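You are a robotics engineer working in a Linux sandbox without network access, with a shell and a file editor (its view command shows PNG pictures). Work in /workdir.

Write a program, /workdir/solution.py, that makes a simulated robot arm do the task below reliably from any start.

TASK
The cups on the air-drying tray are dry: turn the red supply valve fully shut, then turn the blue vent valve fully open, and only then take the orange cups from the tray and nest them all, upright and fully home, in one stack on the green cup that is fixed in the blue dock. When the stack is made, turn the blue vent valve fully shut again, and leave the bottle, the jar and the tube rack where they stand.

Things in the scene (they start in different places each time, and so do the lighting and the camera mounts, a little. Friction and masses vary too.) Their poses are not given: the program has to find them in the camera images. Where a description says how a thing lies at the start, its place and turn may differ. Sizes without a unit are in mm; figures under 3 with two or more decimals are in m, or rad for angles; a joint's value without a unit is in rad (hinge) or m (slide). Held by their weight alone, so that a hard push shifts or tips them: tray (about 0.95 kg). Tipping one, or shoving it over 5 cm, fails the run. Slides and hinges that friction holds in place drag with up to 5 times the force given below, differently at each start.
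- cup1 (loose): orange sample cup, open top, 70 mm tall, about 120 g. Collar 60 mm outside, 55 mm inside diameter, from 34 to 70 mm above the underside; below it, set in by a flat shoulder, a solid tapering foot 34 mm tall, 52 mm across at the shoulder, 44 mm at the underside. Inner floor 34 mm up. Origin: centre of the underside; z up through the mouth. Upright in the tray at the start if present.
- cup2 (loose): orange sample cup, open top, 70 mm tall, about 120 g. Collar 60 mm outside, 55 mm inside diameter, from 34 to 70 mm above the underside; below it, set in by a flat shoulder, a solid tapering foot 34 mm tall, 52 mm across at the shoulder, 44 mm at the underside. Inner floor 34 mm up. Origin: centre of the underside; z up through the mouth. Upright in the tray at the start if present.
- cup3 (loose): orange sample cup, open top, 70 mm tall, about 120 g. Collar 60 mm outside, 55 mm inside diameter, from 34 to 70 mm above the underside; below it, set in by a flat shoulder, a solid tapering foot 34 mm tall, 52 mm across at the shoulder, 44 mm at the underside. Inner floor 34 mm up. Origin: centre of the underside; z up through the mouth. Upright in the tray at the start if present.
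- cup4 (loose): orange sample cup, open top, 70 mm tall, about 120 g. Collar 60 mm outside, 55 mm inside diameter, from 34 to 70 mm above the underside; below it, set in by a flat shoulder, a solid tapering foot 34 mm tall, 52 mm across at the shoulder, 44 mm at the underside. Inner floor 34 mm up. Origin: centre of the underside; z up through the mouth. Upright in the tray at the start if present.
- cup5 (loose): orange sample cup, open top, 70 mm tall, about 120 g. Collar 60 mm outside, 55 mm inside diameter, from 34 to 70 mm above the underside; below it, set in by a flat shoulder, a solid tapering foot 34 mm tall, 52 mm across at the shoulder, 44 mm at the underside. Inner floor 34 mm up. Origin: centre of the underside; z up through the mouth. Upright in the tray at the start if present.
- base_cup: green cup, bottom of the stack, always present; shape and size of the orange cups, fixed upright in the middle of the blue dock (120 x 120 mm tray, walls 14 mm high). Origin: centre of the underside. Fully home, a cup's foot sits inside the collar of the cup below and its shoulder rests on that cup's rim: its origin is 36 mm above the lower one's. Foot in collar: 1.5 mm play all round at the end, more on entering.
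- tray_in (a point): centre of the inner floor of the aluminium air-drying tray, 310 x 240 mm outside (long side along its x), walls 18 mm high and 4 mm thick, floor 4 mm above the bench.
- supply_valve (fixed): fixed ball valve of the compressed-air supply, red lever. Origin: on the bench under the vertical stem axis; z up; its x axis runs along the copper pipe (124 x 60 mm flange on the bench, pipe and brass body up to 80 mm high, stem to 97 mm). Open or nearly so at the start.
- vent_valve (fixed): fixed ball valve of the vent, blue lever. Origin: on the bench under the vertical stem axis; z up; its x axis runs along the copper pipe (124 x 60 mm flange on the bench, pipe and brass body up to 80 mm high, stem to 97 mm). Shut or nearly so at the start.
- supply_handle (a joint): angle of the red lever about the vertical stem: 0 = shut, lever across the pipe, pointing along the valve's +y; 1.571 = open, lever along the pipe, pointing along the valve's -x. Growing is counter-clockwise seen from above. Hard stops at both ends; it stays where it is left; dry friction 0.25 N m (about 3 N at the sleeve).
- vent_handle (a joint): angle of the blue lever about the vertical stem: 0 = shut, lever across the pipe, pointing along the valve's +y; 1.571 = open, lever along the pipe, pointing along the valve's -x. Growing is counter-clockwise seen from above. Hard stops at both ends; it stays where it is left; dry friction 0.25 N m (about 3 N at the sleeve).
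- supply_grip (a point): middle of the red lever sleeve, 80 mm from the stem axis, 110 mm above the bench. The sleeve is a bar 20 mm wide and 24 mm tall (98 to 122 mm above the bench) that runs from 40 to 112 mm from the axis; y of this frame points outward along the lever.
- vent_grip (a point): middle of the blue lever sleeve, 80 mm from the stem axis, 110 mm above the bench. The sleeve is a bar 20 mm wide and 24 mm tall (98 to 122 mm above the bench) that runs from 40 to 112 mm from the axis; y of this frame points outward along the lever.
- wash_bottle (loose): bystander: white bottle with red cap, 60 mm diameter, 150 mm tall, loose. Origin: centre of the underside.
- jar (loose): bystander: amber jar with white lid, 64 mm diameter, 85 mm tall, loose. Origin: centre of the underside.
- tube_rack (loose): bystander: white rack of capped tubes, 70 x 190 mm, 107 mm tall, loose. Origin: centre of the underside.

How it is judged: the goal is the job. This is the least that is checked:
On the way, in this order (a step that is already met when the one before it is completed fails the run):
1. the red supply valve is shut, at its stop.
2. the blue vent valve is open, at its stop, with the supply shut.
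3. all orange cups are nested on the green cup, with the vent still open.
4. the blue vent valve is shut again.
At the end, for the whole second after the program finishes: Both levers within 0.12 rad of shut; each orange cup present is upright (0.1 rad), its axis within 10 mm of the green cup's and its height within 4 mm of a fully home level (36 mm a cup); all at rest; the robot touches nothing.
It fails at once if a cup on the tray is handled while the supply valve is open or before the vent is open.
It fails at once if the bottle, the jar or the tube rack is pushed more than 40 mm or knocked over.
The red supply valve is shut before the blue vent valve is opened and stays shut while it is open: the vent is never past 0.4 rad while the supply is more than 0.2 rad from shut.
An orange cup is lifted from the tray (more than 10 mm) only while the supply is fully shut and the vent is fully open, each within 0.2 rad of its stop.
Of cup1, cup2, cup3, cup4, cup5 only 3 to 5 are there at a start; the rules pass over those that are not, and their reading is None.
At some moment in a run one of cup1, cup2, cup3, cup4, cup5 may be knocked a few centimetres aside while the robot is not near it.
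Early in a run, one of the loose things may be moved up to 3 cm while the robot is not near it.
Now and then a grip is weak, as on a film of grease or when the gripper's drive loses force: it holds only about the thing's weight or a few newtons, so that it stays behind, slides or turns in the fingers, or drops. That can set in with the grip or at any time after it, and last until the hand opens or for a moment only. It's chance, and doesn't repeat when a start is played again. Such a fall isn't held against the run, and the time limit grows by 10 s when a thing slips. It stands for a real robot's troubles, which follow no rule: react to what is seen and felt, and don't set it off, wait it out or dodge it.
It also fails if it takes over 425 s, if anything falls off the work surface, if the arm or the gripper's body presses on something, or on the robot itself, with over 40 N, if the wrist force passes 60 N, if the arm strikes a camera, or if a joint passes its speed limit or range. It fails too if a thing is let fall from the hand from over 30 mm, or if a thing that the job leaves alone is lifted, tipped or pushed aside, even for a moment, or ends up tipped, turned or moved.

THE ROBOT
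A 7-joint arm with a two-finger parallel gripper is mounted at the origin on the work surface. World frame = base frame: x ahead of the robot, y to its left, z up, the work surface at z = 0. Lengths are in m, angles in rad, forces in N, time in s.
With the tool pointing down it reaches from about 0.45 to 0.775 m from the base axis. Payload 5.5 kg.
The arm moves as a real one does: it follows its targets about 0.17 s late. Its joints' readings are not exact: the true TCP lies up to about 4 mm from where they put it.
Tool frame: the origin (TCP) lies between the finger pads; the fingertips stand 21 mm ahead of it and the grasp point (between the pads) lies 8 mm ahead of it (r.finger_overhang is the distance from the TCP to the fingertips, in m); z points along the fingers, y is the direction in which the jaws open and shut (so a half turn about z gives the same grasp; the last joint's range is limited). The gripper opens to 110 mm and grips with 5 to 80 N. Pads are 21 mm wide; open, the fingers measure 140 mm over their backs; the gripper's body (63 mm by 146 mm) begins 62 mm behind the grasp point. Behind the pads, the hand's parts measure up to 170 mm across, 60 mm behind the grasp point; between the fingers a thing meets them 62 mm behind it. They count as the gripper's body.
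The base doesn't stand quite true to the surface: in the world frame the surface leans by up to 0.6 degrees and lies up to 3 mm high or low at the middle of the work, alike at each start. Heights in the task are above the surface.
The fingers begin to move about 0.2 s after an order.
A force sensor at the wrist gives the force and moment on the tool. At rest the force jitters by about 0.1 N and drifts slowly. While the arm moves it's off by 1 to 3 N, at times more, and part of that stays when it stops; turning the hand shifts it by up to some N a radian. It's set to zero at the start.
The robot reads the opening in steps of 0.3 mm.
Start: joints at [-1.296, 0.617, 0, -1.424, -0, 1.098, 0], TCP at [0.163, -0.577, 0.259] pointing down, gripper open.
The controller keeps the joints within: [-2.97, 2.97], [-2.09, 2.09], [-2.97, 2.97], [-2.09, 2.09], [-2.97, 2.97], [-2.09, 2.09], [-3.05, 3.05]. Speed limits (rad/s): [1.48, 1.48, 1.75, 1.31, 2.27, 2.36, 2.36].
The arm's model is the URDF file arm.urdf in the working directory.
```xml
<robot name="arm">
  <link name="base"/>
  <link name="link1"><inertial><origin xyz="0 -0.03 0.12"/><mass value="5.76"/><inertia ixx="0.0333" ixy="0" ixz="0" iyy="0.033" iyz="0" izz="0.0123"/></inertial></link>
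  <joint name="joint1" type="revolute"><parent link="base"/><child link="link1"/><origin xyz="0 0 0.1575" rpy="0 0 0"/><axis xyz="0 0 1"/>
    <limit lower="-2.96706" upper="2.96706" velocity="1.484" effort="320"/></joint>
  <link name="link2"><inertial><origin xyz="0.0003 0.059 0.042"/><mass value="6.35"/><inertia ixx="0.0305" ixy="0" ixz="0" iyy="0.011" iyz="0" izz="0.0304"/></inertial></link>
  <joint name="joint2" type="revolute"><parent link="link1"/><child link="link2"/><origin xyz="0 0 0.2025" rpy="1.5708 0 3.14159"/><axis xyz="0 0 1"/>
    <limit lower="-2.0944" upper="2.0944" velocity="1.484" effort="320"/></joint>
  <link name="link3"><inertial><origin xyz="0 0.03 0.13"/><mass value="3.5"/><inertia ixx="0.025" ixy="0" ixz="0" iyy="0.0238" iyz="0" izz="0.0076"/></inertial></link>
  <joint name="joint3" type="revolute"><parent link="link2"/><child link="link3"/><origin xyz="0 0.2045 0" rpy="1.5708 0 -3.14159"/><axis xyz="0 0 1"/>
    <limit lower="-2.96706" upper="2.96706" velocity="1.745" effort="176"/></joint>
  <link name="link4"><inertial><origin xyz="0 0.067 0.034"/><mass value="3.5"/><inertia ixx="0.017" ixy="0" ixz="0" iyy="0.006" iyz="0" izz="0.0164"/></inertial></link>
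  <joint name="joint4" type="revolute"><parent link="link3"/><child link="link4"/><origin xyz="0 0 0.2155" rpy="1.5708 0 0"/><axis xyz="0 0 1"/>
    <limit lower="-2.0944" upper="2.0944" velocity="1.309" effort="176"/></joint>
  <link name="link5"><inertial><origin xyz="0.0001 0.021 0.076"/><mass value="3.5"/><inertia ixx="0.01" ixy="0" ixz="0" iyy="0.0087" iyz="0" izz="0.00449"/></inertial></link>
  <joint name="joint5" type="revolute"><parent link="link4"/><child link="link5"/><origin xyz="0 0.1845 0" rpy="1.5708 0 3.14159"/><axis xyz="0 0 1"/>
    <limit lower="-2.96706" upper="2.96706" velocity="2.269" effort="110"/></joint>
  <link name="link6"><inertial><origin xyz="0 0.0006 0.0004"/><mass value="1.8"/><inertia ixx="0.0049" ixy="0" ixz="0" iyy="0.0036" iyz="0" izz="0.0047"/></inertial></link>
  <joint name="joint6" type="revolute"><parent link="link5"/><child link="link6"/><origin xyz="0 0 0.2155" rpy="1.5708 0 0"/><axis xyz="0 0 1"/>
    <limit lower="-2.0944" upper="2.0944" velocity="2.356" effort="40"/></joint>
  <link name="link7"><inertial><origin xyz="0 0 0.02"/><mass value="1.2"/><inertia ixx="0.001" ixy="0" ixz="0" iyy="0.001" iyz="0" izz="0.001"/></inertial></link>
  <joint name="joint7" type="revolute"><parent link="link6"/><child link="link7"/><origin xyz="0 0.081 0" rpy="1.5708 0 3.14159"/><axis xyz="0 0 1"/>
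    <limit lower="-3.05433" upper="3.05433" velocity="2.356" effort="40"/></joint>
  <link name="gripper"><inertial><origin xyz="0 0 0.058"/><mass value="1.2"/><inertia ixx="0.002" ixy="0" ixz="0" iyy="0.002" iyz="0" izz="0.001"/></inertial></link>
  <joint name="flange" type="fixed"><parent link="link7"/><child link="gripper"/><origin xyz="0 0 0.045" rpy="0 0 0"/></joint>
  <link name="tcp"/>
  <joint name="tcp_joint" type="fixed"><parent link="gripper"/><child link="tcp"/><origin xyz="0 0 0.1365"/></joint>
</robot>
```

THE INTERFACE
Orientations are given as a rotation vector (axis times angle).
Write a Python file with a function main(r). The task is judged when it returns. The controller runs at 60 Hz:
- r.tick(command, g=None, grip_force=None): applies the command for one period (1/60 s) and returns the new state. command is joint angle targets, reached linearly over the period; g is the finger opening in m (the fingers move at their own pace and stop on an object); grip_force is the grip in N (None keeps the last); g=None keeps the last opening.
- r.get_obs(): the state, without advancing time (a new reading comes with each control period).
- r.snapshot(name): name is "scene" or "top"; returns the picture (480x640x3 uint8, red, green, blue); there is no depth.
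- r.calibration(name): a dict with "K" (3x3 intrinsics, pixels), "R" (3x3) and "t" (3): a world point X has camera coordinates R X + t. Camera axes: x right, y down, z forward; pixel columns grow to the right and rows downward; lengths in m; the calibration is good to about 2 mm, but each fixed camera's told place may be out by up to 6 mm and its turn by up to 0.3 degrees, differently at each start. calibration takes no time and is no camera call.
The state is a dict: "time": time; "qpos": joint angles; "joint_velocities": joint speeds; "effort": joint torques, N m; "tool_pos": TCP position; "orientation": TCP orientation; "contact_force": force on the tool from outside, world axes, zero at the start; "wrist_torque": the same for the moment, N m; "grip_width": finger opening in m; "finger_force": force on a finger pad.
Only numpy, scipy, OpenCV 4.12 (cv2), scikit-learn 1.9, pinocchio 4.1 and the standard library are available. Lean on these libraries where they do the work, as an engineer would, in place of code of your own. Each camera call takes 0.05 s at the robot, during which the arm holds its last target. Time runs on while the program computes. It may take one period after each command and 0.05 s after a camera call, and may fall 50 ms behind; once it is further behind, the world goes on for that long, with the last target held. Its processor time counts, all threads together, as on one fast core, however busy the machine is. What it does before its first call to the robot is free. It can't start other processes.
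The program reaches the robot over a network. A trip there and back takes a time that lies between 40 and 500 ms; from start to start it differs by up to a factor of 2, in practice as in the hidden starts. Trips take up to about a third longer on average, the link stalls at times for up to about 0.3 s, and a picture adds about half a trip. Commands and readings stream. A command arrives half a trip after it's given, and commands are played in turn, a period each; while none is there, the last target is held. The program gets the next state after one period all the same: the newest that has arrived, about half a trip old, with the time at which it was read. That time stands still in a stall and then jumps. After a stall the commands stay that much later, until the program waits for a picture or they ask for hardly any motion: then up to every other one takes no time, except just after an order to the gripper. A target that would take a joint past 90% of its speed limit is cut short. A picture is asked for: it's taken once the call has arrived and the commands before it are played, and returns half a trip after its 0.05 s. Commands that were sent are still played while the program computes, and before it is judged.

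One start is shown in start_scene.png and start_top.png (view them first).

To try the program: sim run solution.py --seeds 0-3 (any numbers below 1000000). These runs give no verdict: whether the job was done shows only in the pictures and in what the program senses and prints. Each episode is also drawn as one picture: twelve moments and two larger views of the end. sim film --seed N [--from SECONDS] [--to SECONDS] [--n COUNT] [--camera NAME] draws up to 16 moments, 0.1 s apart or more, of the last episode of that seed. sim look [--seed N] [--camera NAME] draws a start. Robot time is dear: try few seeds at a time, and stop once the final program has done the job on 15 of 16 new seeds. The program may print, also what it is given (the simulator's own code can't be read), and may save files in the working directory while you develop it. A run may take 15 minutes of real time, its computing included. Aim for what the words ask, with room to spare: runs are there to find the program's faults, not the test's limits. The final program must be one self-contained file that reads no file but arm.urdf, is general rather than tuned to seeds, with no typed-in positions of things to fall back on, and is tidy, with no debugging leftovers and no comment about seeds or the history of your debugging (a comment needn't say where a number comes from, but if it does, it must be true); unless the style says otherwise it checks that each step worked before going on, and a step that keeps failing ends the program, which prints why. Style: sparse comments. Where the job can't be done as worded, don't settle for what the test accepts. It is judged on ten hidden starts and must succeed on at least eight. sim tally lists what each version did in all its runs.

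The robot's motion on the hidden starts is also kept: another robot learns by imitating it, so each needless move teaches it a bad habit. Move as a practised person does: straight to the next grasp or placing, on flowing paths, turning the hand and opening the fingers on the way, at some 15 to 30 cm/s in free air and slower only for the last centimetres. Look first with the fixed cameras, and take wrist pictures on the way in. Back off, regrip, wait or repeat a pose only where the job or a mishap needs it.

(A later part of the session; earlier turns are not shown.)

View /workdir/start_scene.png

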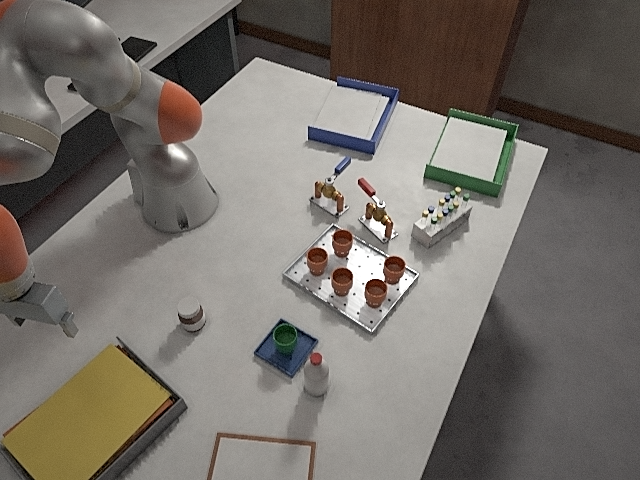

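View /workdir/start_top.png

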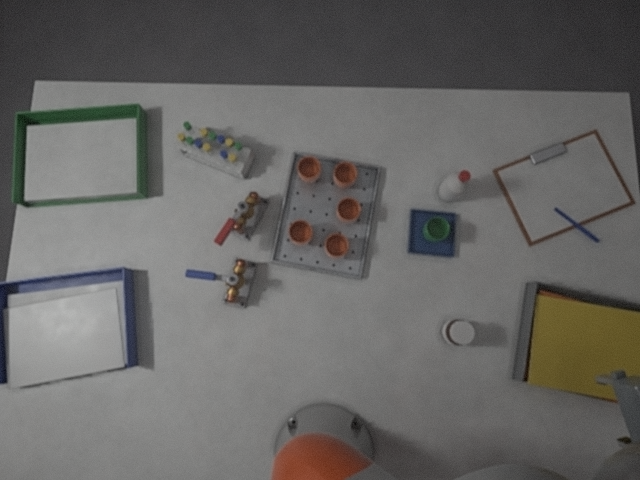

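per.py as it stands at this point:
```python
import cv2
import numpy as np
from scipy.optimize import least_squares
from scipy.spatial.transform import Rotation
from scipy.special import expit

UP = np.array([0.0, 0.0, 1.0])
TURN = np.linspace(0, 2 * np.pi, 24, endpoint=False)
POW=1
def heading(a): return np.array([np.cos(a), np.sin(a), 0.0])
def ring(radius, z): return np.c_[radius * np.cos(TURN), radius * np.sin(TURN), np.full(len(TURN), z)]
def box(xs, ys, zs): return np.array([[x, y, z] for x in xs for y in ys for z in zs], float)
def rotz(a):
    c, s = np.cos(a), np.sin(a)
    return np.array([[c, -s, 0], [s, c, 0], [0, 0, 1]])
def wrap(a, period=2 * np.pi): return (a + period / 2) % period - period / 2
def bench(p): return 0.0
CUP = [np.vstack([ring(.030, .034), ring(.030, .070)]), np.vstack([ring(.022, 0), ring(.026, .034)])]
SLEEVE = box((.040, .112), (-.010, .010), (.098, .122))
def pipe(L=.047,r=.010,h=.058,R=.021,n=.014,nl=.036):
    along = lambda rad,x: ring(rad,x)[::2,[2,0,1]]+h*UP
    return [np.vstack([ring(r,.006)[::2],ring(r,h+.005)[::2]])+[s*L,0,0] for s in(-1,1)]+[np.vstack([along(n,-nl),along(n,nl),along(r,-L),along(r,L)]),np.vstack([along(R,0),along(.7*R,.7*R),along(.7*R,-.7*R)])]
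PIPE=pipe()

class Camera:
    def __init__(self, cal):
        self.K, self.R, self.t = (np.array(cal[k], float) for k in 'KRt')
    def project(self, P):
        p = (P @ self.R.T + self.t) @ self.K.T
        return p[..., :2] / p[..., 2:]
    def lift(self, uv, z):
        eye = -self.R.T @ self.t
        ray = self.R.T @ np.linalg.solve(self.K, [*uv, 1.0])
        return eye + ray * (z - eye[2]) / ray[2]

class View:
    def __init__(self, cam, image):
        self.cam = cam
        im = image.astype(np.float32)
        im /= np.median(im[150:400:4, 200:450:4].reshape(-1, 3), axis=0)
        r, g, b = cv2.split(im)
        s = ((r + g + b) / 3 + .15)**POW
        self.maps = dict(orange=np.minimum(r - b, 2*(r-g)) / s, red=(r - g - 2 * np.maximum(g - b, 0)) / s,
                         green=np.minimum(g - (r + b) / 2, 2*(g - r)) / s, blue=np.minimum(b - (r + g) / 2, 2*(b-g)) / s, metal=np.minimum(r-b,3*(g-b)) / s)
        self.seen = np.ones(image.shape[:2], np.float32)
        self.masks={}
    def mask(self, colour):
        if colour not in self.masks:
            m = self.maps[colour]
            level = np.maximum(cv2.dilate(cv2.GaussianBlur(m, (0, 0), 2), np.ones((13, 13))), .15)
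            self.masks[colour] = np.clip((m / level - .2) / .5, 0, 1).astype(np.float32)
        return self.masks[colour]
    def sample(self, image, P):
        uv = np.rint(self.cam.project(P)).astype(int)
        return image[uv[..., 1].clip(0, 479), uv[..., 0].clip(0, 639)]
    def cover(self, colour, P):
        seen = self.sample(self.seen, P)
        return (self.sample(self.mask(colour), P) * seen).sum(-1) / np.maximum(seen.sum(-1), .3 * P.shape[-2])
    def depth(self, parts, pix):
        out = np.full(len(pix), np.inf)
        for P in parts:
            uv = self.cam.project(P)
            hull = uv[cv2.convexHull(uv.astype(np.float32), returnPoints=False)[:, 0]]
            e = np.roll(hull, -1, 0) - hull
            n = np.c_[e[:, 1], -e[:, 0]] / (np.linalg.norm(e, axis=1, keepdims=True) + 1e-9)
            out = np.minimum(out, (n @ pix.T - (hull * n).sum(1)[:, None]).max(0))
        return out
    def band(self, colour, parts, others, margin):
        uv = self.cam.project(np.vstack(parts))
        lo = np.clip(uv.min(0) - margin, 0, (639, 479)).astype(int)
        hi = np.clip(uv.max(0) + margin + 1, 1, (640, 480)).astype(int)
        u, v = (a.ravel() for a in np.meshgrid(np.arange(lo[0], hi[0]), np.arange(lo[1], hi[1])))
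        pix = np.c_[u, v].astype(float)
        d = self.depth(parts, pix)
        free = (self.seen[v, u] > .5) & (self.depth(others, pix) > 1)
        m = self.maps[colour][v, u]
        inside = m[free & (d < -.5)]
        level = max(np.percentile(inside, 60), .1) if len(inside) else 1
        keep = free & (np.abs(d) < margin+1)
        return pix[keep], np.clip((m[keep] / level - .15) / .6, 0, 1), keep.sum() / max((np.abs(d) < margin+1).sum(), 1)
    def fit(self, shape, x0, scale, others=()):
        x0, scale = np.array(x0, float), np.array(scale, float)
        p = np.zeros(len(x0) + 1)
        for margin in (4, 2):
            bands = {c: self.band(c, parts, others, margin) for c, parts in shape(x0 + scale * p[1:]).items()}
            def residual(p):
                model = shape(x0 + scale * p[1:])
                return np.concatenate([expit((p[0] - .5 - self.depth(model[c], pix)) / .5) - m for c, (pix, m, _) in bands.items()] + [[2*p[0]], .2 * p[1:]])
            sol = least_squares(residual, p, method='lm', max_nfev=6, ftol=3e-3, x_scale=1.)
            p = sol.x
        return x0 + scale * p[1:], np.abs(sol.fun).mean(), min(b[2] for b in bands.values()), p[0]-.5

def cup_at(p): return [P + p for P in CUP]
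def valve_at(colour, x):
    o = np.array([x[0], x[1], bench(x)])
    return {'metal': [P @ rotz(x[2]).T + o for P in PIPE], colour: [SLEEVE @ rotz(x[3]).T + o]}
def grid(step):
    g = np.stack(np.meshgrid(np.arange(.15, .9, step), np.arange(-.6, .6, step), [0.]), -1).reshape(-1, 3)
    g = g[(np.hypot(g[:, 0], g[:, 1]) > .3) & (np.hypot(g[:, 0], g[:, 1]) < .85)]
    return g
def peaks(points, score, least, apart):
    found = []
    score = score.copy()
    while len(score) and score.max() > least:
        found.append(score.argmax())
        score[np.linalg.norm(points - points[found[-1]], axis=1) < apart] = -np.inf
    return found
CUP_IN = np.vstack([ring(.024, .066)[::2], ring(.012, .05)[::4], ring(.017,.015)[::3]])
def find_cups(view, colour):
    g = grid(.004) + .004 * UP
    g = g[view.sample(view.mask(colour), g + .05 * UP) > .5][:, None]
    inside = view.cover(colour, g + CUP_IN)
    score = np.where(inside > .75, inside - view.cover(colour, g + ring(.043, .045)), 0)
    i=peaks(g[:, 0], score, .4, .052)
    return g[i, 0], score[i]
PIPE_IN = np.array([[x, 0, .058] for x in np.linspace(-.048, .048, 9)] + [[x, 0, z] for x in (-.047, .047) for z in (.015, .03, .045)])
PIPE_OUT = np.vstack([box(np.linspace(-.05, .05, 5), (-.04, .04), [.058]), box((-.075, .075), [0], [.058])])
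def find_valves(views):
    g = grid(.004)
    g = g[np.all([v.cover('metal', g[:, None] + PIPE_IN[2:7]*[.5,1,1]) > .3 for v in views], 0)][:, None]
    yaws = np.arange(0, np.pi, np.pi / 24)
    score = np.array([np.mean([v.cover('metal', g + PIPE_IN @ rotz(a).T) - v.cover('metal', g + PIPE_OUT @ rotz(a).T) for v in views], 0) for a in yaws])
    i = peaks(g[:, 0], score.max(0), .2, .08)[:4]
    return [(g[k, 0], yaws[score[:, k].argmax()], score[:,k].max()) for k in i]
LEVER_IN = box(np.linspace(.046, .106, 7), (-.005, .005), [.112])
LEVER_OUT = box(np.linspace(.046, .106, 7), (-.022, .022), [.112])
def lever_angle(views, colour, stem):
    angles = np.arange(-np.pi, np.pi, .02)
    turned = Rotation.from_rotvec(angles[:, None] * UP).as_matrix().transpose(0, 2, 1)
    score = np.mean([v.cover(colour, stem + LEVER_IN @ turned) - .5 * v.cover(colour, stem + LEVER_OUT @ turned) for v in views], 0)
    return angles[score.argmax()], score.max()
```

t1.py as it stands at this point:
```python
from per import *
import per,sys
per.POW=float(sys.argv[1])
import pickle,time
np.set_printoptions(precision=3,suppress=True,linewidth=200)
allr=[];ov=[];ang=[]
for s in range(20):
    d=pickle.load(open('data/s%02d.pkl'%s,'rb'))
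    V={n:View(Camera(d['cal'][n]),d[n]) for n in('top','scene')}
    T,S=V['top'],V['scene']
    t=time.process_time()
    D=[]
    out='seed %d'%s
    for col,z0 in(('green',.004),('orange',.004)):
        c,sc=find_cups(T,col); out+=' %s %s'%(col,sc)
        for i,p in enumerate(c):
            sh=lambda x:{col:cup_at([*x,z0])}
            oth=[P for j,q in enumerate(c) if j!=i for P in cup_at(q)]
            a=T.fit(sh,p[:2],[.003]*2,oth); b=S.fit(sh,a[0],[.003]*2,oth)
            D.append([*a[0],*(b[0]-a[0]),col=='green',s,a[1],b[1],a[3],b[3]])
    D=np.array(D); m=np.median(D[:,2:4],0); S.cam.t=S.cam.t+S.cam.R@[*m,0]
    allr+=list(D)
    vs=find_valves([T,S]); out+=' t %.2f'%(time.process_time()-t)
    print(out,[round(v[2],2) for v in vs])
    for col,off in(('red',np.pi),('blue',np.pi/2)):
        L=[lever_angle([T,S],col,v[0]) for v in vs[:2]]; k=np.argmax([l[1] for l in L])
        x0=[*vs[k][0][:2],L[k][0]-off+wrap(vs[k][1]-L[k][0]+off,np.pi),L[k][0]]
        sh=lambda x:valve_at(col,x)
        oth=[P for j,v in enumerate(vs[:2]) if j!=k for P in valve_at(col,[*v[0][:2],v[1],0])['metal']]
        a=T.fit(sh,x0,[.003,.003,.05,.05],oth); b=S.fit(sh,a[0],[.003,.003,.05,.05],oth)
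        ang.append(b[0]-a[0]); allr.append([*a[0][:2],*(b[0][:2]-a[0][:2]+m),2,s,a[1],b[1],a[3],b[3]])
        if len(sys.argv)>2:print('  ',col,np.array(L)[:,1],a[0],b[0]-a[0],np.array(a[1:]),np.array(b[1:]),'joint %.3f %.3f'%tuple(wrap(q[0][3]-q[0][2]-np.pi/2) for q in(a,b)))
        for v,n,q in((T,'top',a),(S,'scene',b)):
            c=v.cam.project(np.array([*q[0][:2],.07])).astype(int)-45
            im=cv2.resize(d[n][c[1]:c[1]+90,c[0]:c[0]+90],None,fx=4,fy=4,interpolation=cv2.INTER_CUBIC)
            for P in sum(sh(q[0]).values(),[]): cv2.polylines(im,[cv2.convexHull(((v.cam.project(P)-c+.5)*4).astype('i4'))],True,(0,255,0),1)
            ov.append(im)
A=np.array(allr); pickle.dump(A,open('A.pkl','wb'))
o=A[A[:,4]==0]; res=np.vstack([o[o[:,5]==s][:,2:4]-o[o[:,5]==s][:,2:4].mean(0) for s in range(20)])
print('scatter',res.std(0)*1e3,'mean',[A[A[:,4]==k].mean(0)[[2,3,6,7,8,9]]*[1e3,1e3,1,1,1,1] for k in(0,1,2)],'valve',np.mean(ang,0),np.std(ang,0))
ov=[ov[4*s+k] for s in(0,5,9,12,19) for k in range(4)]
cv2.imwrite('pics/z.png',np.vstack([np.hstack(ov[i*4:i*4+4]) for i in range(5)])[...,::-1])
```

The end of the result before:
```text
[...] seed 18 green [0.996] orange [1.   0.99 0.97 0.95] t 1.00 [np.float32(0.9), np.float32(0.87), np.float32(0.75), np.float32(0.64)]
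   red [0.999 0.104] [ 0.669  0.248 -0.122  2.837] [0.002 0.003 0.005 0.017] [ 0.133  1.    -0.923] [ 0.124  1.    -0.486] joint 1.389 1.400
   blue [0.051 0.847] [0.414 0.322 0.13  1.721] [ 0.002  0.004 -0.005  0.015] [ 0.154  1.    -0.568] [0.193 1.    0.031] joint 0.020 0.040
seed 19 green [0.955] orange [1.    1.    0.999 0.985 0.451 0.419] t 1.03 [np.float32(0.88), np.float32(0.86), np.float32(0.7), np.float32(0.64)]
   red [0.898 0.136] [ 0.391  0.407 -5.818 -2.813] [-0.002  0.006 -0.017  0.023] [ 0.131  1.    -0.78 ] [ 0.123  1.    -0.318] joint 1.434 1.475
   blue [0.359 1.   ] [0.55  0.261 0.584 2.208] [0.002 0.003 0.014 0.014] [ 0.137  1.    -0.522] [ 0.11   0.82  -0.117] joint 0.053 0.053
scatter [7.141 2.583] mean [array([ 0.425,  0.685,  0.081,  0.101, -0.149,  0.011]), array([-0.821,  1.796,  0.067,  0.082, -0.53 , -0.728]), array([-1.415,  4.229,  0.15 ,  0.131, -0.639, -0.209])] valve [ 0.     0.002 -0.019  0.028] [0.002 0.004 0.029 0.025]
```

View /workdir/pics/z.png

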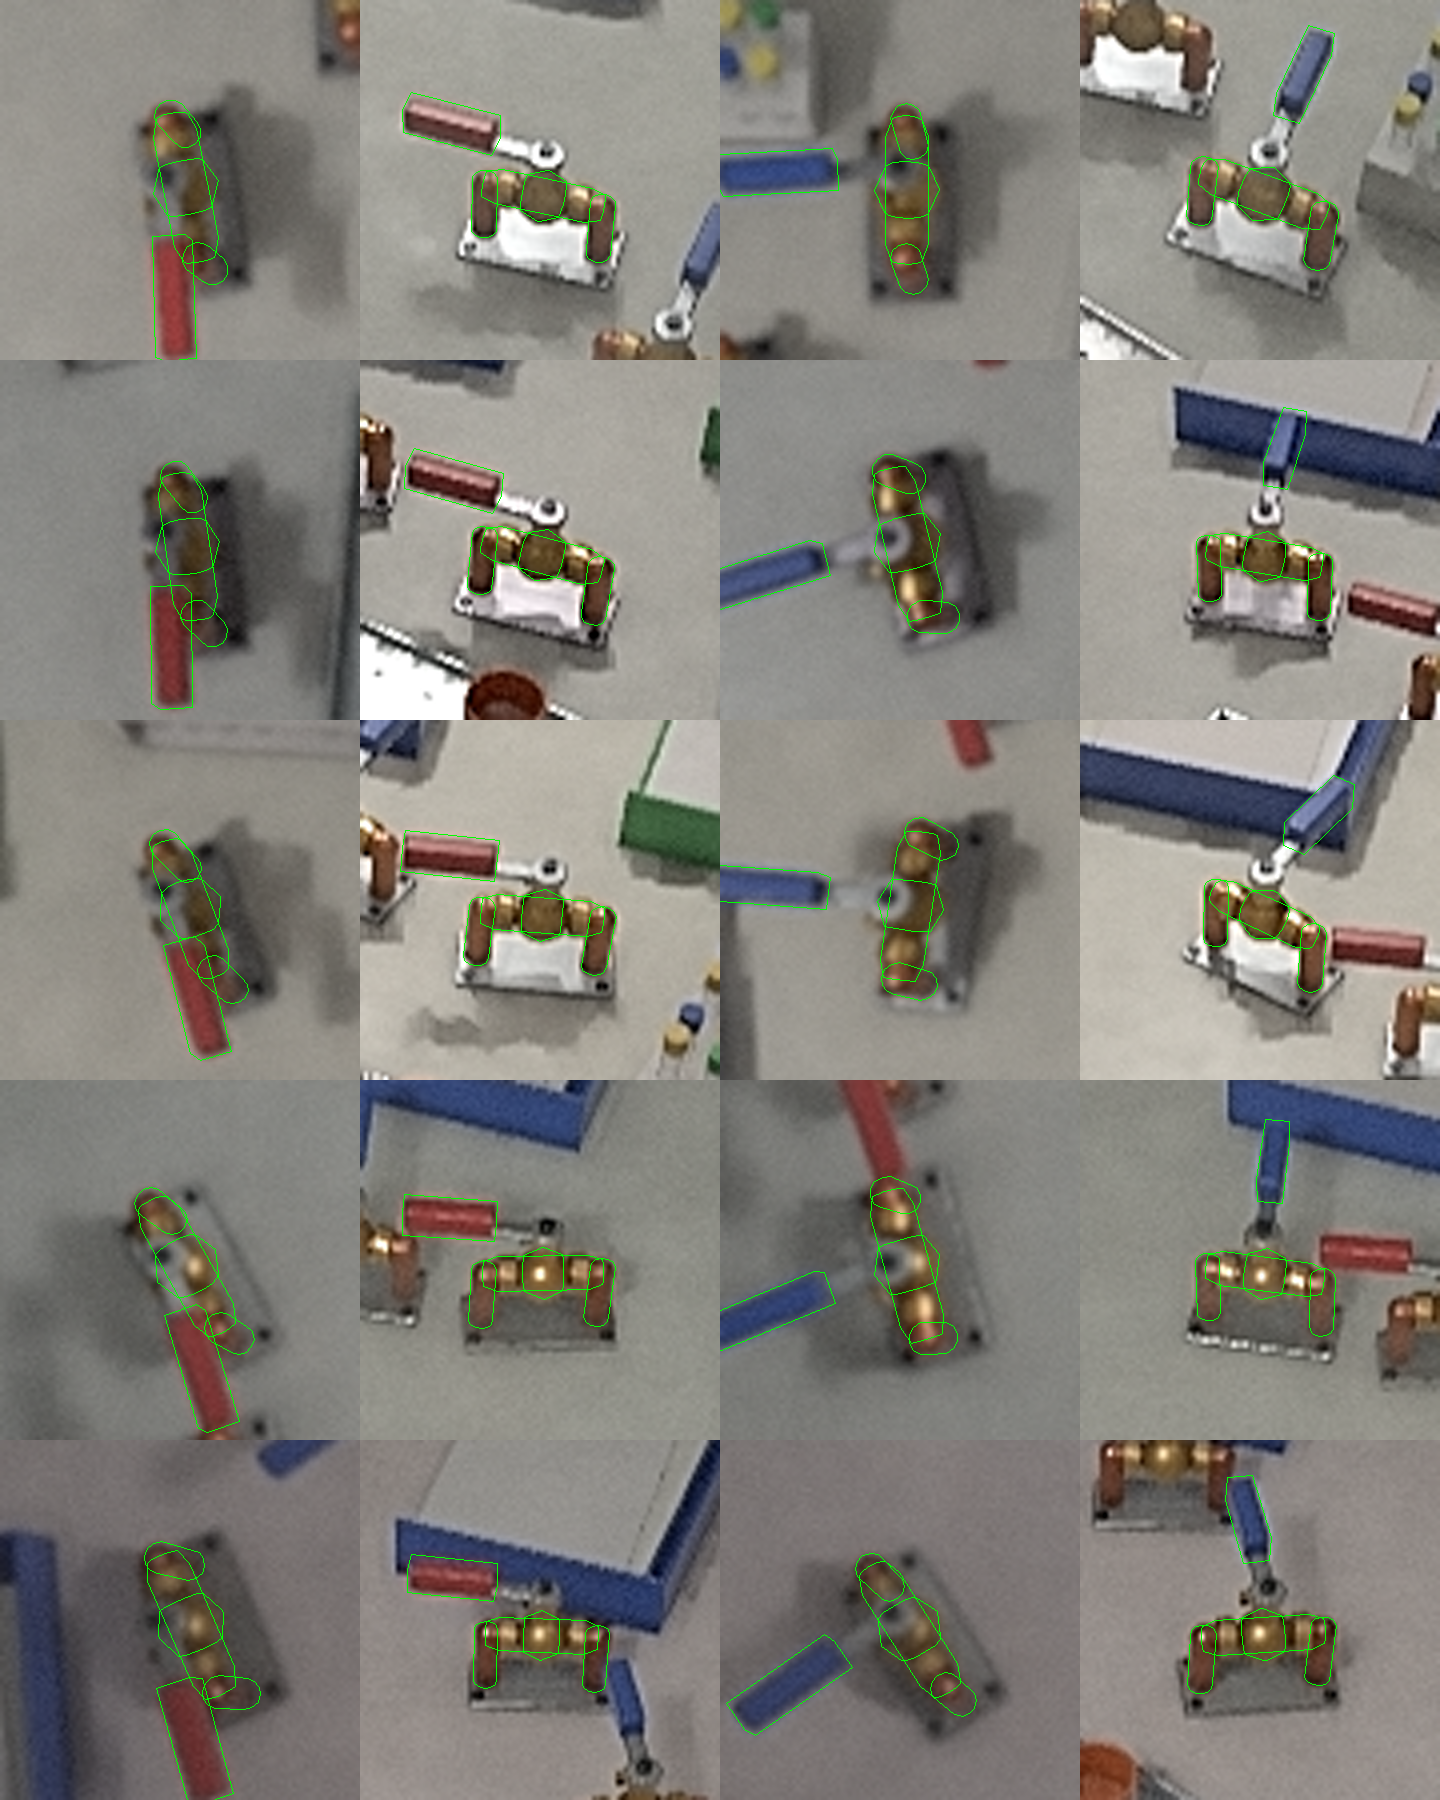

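```bash
cd /workdir; python3 - <<'E'
s=open('per.py').read()
s=s.replace("score, .4, .052","score, .65, .052")
s=s.replace("def find_valves(views):\n    g = grid(.004)\n","""def find_valves(views, cups):
    g = grid(.004)
    g = g[views[0].sample(views[0].mask('metal'), g + .058 * UP) > .05]
    g = g[np.linalg.norm(g[:, None] - cups, axis=2).min(1) > .07]
""")
s=s.replace("def grid(","""HUB = [np.vstack([ring(.015, .09), ring(.015, .115)]), box((0, .04), (-.009, .009), (.105, .113))]
def hub_at(x): return [P @ rotz(x[3]).T + [x[0], x[1], 0] for P in HUB]
def grid(""")
open('per.py','w').write(s)
s=open('t1.py').read()
s=s.replace("find_valves([T,S])","find_valves([T,S],c)").replace("        a=T.fit(sh,x0,","        oth+=hub_at(x0)\n        a=T.fit(sh,x0,")
s=s.replace("        ang.append(","""        def sh2(x):
            o=np.array([x[0],x[1],0]); return {'metal':[P@rotz(x[2]).T+o for P in pipe(*x[4:])],col:[SLEEVE@rotz(x[3]).T+o]}
        if len(sys.argv)>2: dims.append(S.fit(sh2,[*b[0],.047,.01,.058,.021,.014,.036],[.003,.003,.05,.05]+[.002]*6,oth)[0][4:])
        ang.append(""").replace("allr=[]","dims=[];allr=[]")
s+="\nif dims:print(np.median(dims,0)*1e3,np.std(dims,0)*1e3)"
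open('t1.py','w').write(s)
E
export OMP_NUM_THREADS=1; python3 t1.py 0 | tail -1 & python3 t1.py .5 |tail -1 ; wait; python3 t1.py 1 v | cut -c1-190
```

```text
scatter [1.011 0.768] mean [array([-1.609,  2.067,  0.066,  0.087, -0.515, -0.442]), array([-1.084,  2.008,  0.058,  0.066, -0.379, -0.604]), array([-2.163,  3.047,  0.108,  0.114, -0.497, -0.164])] valve [-0.     0.001 -0.028  0.013] [0.002 0.003 0.027 0.019]
scatter [0.991 0.863] mean [array([-1.577,  2.391,  0.063,  0.083, -0.147, -0.236]), array([-1.331,  2.214,  0.058,  0.064, -0.2  , -0.461]), array([-2.593,  3.528,  0.108,  0.111, -0.39 , -0.088])] valve [-0.001  0.001 -0.028  0.014] [0.002 0.003 0.025 0.021]
seed 0 green [1.] orange [1.    1.    0.965] t 0.40 [np.float32(0.9), np.float32(0.89), np.float32(0.55), np.float32(0.52)]
   red [0.966 0.15 ] [ 0.509  0.218 -6.055 -3.05 ] [-0.003  0.005 -0.031  0.022] [ 0.107  0.764 -0.695] [ 0.104  0.898 -0.221] joint 1.435 1.487
   blue [0.071 0.954] [0.656 0.11  0.025 1.629] [ 0.001  0.002 -0.012  0.008] [ 0.139  0.79  -0.54 ] [ 0.099  0.886 -0.285] joint 0.032 0.053
seed 1 green [0.961] orange [1.    0.967 0.959 0.913] t 0.73 [np.float32(0.95), np.float32(0.86), np.float32(0.55), np.float32(0.54)]
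   red [1.    0.046] [ 0.654  0.129 -0.36   2.63 ] [ 0.001  0.002 -0.049  0.024] [ 0.097  0.759 -0.789] [ 0.11   0.862 -0.271] joint 1.420 1.493
   blue [0.23  0.995] [0.449 0.29  0.367 1.96 ] [-0.001  0.002 -0.006  0.007] [ 0.13   0.856 -0.459] [0.137 0.842 0.023] joint 0.022 0.035
seed 2 green [0.994] orange [1.    0.992 0.97  0.97 ] t 0.46 [np.float32(0.9), np.float32(0.78), np.float32(0.54), np.float32(0.51)]
   red [0.101 0.931] [ 0.664  0.22  -5.735 -2.818] [-0.006  0.001 -0.151  0.018] [ 0.199  0.792 -0.376] [ 0.102  0.882 -0.365] joint 1.345 1.514
   blue [1.    0.081] [0.573 0.345 0.084 1.704] [ 0.    -0.001 -0.015  0.028] [ 0.11   0.855 -0.625] [ 0.096  0.819 -0.201] joint 0.050 0.093
seed 3 green [0.999] orange [0.997 0.996 0.995 0.966] t 0.58 [np.float32(0.93), np.float32(0.91), np.float32(0.53), np.float32(0.52)]
   red [0.989 0.163] [ 0.479  0.196 -0.174  2.859] [-0.    -0.003 -0.038 -0.01 ] [ 0.108  0.761 -0.678] [ 0.124  0.85  -0.455] joint 1.462 1.490
   blue [0.015 0.96 ] [ 0.548  0.301 -0.007  1.649] [-0.    -0.005 -0.022  0.025] [ 0.098  0.844 -0.663] [ 0.102  0.823 -0.352] joint 0.085 0.132
seed 4 green [0.973] orange [0.996 0.982 0.969 0.935 0.876] t 0.62 [np.float32(0.94), np.float32(0.91), np.float32(0.55), np.float32(0.54)]
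   red [1.    0.135] [ 0.46   0.319 -0.242  2.727] [-0.004  0.004 -0.026  0.005] [ 0.117  0.774 -0.614] [ 0.117  0.863 -0.212] joint 1.398 1.429
   blue [0.148 0.968] [0.647 0.179 0.002 1.62 ] [ 0.     0.002 -0.004  0.033] [ 0.099  0.813 -0.664] [ 0.113  0.88  -0.228] joint 0.047 0.084
seed 5 green [0.978] orange [0.99  0.971 0.959] t 0.54 [np.float32(0.9), np.float32(0.86), np.float32(0.54), np.float32(0.53)]
   red [0.919 0.135] [ 0.588  0.272 -6.104 -3.08 ] [-0.002  0.002 -0.042  0.024] [ 0.118  0.767 -0.826] [ 0.116  0.906 -0.642] joint 1.453 1.518
   blue [0.056 0.784] [0.372 0.325 0.27  1.858] [-0.002 -0.002 -0.029 -0.031] [ 0.113  0.848 -0.545] [ 0.193  0.829 -0.05 ] joint 0.017 0.015
seed 6 green [0.99] orange [1.    0.994 0.986 0.979 0.927] t 0.66 [np.float32(0.91), np.float32(0.9), np.float32(0.54), np.float32(0.5)]
   red [0.132 0.973] [ 0.577  0.281 -5.924 -2.903] [-0.001  0.003 -0.055  0.02 ] [ 0.121  0.773 -0.546] [ 0.114  0.887 -0.288] joint 1.450 1.525
   blue [0.96 0.  ] [ 0.365  0.238 -0.16   1.51 ] [ 0.002 -0.    -0.006  0.033] [ 0.1    0.832 -0.446] [ 0.118  0.86  -0.281] joint 0.099 0.138
seed 7 green [0.986] orange [1.    0.989 0.981] t 0.62 [np.float32(0.94), np.float32(0.91), np.float32(0.56), np.float32(0.54)]
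   red [0.976 0.038] [ 0.389  0.312 -0.118  2.886] [ 0.002  0.004 -0.092  0.001] [ 0.135  0.779 -0.674] [ 0.127  0.854 -0.143] joint 1.433 1.526
   blue [0.167 0.984] [ 0.624  0.119 -0.217  1.396] [ 0.002 -0.001 -0.037  0.018] [ 0.105  0.846 -0.641] [ 0.115  0.86  -0.216] joint 0.042 0.096
seed 8 green [0.977] orange [1.    0.996 0.967 0.933] t 0.60 [np.float32(0.83), np.float32(0.82), np.float32(0.54), np.float32(0.51)]
   red [0.961 0.652] [ 0.548  0.218 -5.981 -2.993] [ 0.    -0.002 -0.056  0.015] [ 0.121  0.791 -0.682] [ 0.106  0.895 -0.428] joint 1.417 1.488
   blue [0.053 0.949] [ 0.366  0.213 -0.303  1.367] [ 0.004 -0.003  0.001  0.027] [ 0.113  0.846 -0.408] [ 0.109  0.852 -0.398] joint 0.099 0.125
seed 9 green [0.991] orange [0.999 0.991 0.977 0.965] t 0.59 [np.float32(0.92), np.float32(0.89), np.float32(0.54), np.float32(0.53)]
   red [0.249 0.975] [ 0.643  0.333 -5.912 -2.868] [-0.003  0.004 -0.018  0.029] [ 0.106  0.771 -0.798] [ 0.11   0.91  -0.459] joint 1.474 1.521
   blue [0.769 0.077] [ 0.454  0.358 -0.137  1.454] [-0.003  0.004 -0.01  -0.043] [ 0.108  0.845 -0.508] [0.211 0.889 0.21 ] joint 0.021 -0.013
seed 10 green [0.998] orange [1.    0.998 0.986 0.961] t 0.58 [np.float32(0.88), np.float32(0.86), np.float32(0.56), np.float32(0.54)]
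   red [0.997 0.246] [ 0.456  0.277 -0.268  2.63 ] [-0.001  0.004 -0.054  0.029] [ 0.141  0.767 -0.57 ] [ 0.12   0.855 -0.406] joint 1.328 1.411
   blue [0.021 1.   ] [0.619 0.245 0.517 2.135] [0.    0.001 0.003 0.005] [ 0.117  0.806 -0.647] [ 0.101  0.835 -0.324] joint 0.047 0.050
seed 11 green [0.974] orange [1.    0.99  0.967] t 0.58 [np.float32(0.88), np.float32(0.87), np.float32(0.54), np.float32(0.52)]
   red [0.971 0.236] [ 0.351  0.364 -5.806 -2.838] [ 0.    -0.001 -0.02   0.001] [ 0.112  0.76  -0.707] [ 0.103  0.909 -0.556] joint 1.397 1.418
   blue [0.342 1.   ] [ 0.511  0.253 -0.346  1.251] [ 0.002 -0.002 -0.015  0.031] [ 0.119  0.863 -0.361] [ 0.109  0.856 -0.334] joint 0.026 0.072
seed 12 green [0.9] orange [0.999 0.98  0.955 0.947 0.919] t 0.77 [np.float32(0.84), np.float32(0.82), np.float32(0.54), np.float32(0.54)]
   red [0.931 0.791] [ 0.51   0.314 -5.729 -2.778] [-0.002 -0.002 -0.028  0.03 ] [ 0.108  0.766 -0.604] [ 0.113  0.853 -0.206] joint 1.381 1.439
   blue [0.123 0.983] [0.354 0.274 0.31  1.971] [ 0.001 -0.002  0.004  0.009] [ 0.108  0.844 -0.283] [0.152 0.815 0.111] joint 0.090 0.096
seed 13 green [0.996] orange [0.998 0.988 0.978 0.977] t 0.69 [np.float32(0.95), np.float32(0.79), np.float32(0.54), np.float32(0.53)]
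   red [0.989 0.158] [ 0.594  0.213 -0.201  2.811] [ 0.001 -0.002 -0.025  0.008] [ 0.096  0.757 -0.545] [ 0.099  0.841 -0.399] joint 1.442 1.475
   blue [0.036 0.947] [0.386 0.233 0.131 1.73 ] [ 0.002 -0.004 -0.007  0.019] [ 0.088  0.814 -0.429] [ 0.095  0.844 -0.254] joint 0.028 0.054
seed 14 green [0.968] orange [0.996 0.992 0.987 0.979 0.963] t 0.69 [np.float32(0.93), np.float32(0.88), np.float32(0.54), np.float32(0.54)]
   red [1.    0.093] [ 0.624  0.247 -0.235  2.747] [-0.     0.002 -0.022 -0.015] [ 0.104  0.761 -0.521] [ 0.131  0.879 -0.231] joint 1.412 1.418
   blue [0.082 0.973] [ 0.435  0.201 -0.481  1.103] [ 0.001  0.001 -0.007  0.036] [ 0.094  0.844 -0.322] [ 0.125  0.875 -0.257] joint 0.014 0.056
seed 15 green [0.991] orange [1.    0.999 0.998] t 0.59 [np.float32(0.9), np.float32(0.88), np.float32(0.57), np.float32(0.54)]
   red [0.063 0.989] [ 0.559  0.163 -0.109  2.881] [-0.001  0.001 -0.047 -0.027] [ 0.099  0.76  -0.508] [ 0.102  0.851 -0.043] joint 1.419 1.440
   blue [0.874 0.   ] [0.412 0.315 0.249 1.814] [-0.     0.003 -0.021  0.01 ] [ 0.099  0.849 -0.428] [0.186 0.84  0.39 ] joint -0.007 0.024
seed 16 green [0.985] orange [1.    1.    1.    0.969] t 0.59 [np.float32(0.92), np.float32(0.91), np.float32(0.54), np.float32(0.52)]
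   red [0.977 0.086] [0.649 0.24  0.063 3.08 ] [ 0.001  0.001 -0.041  0.005] [ 0.1    0.761 -0.549] [ 0.128  0.873 -0.054] joint 1.447 1.492
   blue [0.015 0.968] [0.419 0.251 0.044 1.668] [ 0.003  0.001 -0.03   0.053] [ 0.148  0.832 -0.203] [0.14  0.858 0.104] joint 0.053 0.136
seed 17 green [0.993] orange [1.    1.    0.997 0.985 0.981] t 0.57 [np.float32(0.91), np.float32(0.77), np.float32(0.56), np.float32(0.54)]
   red [0.113 0.951] [0.523 0.319 0.066 3.016] [-0.001 -0.001 -0.028 -0.   ] [ 0.122  0.756 -0.63 ] [ 0.153  0.91  -0.802] joint 1.379 1.407
   blue [0.973 0.286] [ 0.59   0.204 -0.182  1.477] [ 0.001  0.    -0.016  0.035] [ 0.161  0.845 -0.44 ] [ 0.115  0.576 -0.3  ] joint 0.088 0.139
seed 18 green [0.996] orange [1.   0.99 0.97 0.95] t 0.75 [np.float32(0.9), np.float32(0.87), np.float32(0.54), np.float32(0.54)]
   red [0.999 0.104] [ 0.669  0.25  -0.107  2.856] [ 0.002  0.001 -0.009 -0.007] [ 0.105  0.768 -0.824] [ 0.122  0.875 -0.445] joint 1.392 1.394
   blue [0.051 0.847] [0.414 0.323 0.14  1.725] [ 0.002  0.003 -0.017  0.018] [ 0.133  0.859 -0.44 ] [0.2   0.849 0.086] joint 0.014 0.049
seed 19 green [0.955] orange [1.    1.    0.999 0.985] t 0.83 [np.float32(0.88), np.float32(0.83), np.float32(0.57), np.float32(0.54)]
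   red [0.898 0.13 ] [ 0.39   0.409 -5.807 -2.795] [-0.001  0.004 -0.024 -0.006] [ 0.105  0.771 -0.626] [ 0.116  0.921 -0.376] joint 1.442 1.460
   blue [0.359 1.   ] [0.55  0.262 0.59  2.216] [0.002 0.001 0.013 0.006] [ 0.106  0.824 -0.525] [ 0.102  0.659 -0.061] joint 0.055 0.048
scatter [1.023 0.775] mean [array([-1.761,  1.865,  0.072,  0.098, -0.782, -0.61 ]), array([-0.821,  1.796,  0.067,  0.082, -0.53 , -0.728]), array([-1.801,  2.595,  0.115,  0.123, -0.558, -
[46.361 12.2   54.778 25.062 17.368 35.682] [0.646 2.245 3.451 2.676 2.763 1.231]
```

```bash
cd /workdir; sed -i 's/def pipe(L=.047,r=.010,h=.058,R=.021,n=.014,nl=.036)/def pipe(L=.0465,r=.0105,h=.056,R=.023,n=.0155,nl=.036)/' per.py
cat > mot.py <<'E'
import pinocchio as pin
from scipy.ndimage import uniform_filter1d
DT = 1 / 60
PAD = .008
def hand_frame(yaw, tilt=0.0):
    x = heading(yaw)
    return np.c_[x, np.cross(-UP, x), -UP] @ Rotation.from_rotvec([0, tilt, 0]).as_matrix()
class Arm:
    def __init__(self, r):
        self.r = r
        self.model = pin.buildModelFromUrdf('arm.urdf'); self.data = self.model.createData(); self.tcp = self.model.getFrameId('tcp')
        self.obs = r.get_obs(); self.q = np.array(self.obs['qpos'])
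        R = Rotation.from_rotvec(self.obs['orientation']).as_matrix()
        self.pose = np.r_[self.obs['tool_pos'] + PAD * R[:, 2], np.arctan2(R[1, 0], R[0, 0]), 0]
    def solve(self, pose, q):
        R = hand_frame(*pose[3:]); p = pose[:3] - PAD * R[:, 2]; q = q.copy(); free=[0,1,3,4,5,6]
        for _ in range(20):
            J = pin.computeFrameJacobian(self.model, self.data, q, self.tcp, pin.LOCAL_WORLD_ALIGNED)[:, free]
            M = pin.updateFramePlacement(self.model, self.data, self.tcp)
            e = np.r_[p - M.translation, pin.log3(R @ M.rotation.T)]
            if np.abs(e).max() < 1e-5: break
            q[free] += J.T @ np.linalg.solve(J @ J.T + 1e-5 * np.eye(6), e)
        return q
    def step(self, pose=None, g=None, f=None):
        if pose is not None:
            self.pose = np.array(pose); self.q = self.solve(self.pose, self.q)
        self.obs = self.r.tick(self.q, g, f)
    def hold(self, t):
        for _ in range(int(t/DT)): self.step()
    def go(self, b, T):
        a=self.pose; cy=lambda p:np.r_[np.hypot(*p[:2]),np.arctan2(p[1],p[0]),p[2:]]
        a,b=cy(a),cy(b)
        for s in np.linspace(0,1,int(T/DT)):
            c=a+(b-a)*s**3*(10-15*s+6*s*s); self.step(np.r_[c[0]*np.cos(c[1]),c[0]*np.sin(c[1]),c[2:]])
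E
cat > rec.py <<'E'
import pickle, time, os
class Rec:
    def __init__(s,r): s.r=r; s.log=[]; s.pics=[]; s.cal={n:r.calibration(n) for n in('scene','top')}; s.finger_overhang=r.finger_overhang; s.marks=[]
    def tick(s,q,g=None,grip_force=None):
        o=s.r.tick(q,g,grip_force); s.log.append((np.array(q),g,grip_force,o)); return o
    def get_obs(s): return s.r.get_obs()
    def calibration(s,n): return s.r.calibration(n)
    def snapshot(s,n):
        im=s.r.snapshot(n); s.pics.append((n,im,s.r.get_obs(),len(s.log))); return im
    def save(s):
        f='data/r_%d.pkl'%time.time_ns(); pickle.dump(dict(log=s.log,pics=s.pics,cal=s.cal),open(f,'wb')); print('saved',f)
E
cat > x1.py <<'E'
def main(r):
    r=Rec(r)
    try: run(r)
    finally: r.save()
def run(r):
    T,S=[View(Camera(r.calibration(n)),r.snapshot(n)) for n in('top','scene')]
    c,_=find_cups(T,'orange'); D=[];C=[]
    for i,p in enumerate(c):
        sh=lambda x:{'orange':cup_at([*x,.004])}
        oth=[P for j,q in enumerate(c) if j!=i for P in cup_at(q)]
        a=T.fit(sh,p[:2],[.003]*2,oth); b=S.fit(sh,a[0],[.003]*2,oth); D.append(b[0]-a[0]); C.append((a[0]+b[0])/2)
    m=np.median(D,0); S.cam.t=S.cam.t+S.cam.R@[*m/2,0]; T.cam.t=T.cam.t-T.cam.R@[*m/2,0]
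    vs=find_valves([T,S],c); col,off='red',np.pi
    L=[lever_angle([T,S],col,v[0]) for v in vs[:2]]; k=np.argmax([l[1] for l in L])
    x0=[*vs[k][0][:2],L[k][0]-off+wrap(vs[k][1]-L[k][0]+off,np.pi),L[k][0]]
    sh=lambda x:valve_at(col,x)
    a=T.fit(sh,x0,[.003,.003,.05,.05],hub_at(x0))[0]; b=S.fit(sh,a,[.003,.003,.05,.05],hub_at(x0))[0]; x=(a+b)/2
    a0=x[3]%(2*np.pi); a1=wrap(b[2])+np.pi/2
    print(a,b,a0,a1)
    A=Arm(r); print(A.pose)
    yaw0=A.pose[3]+wrap(a0-A.pose[3]-1.5,np.pi)+1.5
    at=lambda a,z=.11:np.r_[x[:2]+.08*heading(a)[:2],z,yaw0+a-a0,0]
    A.go(at(a0,.19),4); A.step(g=.055); A.hold(1); r.snapshot('scene'); r.snapshot('top'); A.go(at(a0),1); A.step(g=.0,f=20); A.hold(1.5); print('gripped',len(r.log))
    for s in np.linspace(0,1,100): A.step(at(a0+(a1+.12-a0)*s*s*(3-2*s)))
    print('slow',len(r.log)); A.hold(.6); f0=A.obs['contact_force']
    for a in np.arange(a1+.12,a1-.15,-.1*DT):
        A.step(at(a))
        if np.linalg.norm(A.obs['contact_force']-f0)>25: break
    print('end',len(r.log),a-a1); A.hold(.8); r.snapshot('scene'); r.snapshot('top'); A.step(g=.055); A.hold(.8); A.go(at(a,.19),.8)
    p=min(C,key=lambda p:p[1]); print(p,A.pose)
    yaw=2.2+np.pi*round((A.pose[3]-2.2)/np.pi)
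    A.step(g=.09);A.go(np.r_[p,.13,yaw,0],2); A.hold(.4); r.snapshot('scene'); r.snapshot('top')
    A.go(np.r_[p[0]-.03,p[1]-.2,.25,yaw+1.57,0],2); A.hold(.4); r.snapshot('scene'); r.snapshot('top')
    np.save('data/valve.npy',np.r_[x,a0,a1])
E
cat per.py mot.py rec.py x1.py > dev.py; sim run dev.py --seeds 3
```

```text
seed 3: ran (25.29 s, 0.31 s of it while the program computed)
  peaks (forces smoothed over 0.04 s; joint_speed as a share of its limit): {'wrist_N': 58.66, 'joint_speed': 0.76}
  printed:
    [ 0.47807844  0.19853078 -0.18919799  2.86986763] [ 0.47723877  0.1966211  -0.19883978  2.8679446 ] 2.8689061158553884 1.3719565501436013
    [ 0.16281387 -0.57749497  0.2505129   1.84559946  0.        ]
    gripped 452
    slow 552
    end 699 -0.06333333333333746
    [ 0.5018037  -0.08905992] [0.49839301 0.27484226 0.19       1.30862322 0.        ]
    saved data/r_1799215821655340088.pkl
seed 3 drawn, picture: /workdir/pics/film_23_3.png
1 run
```

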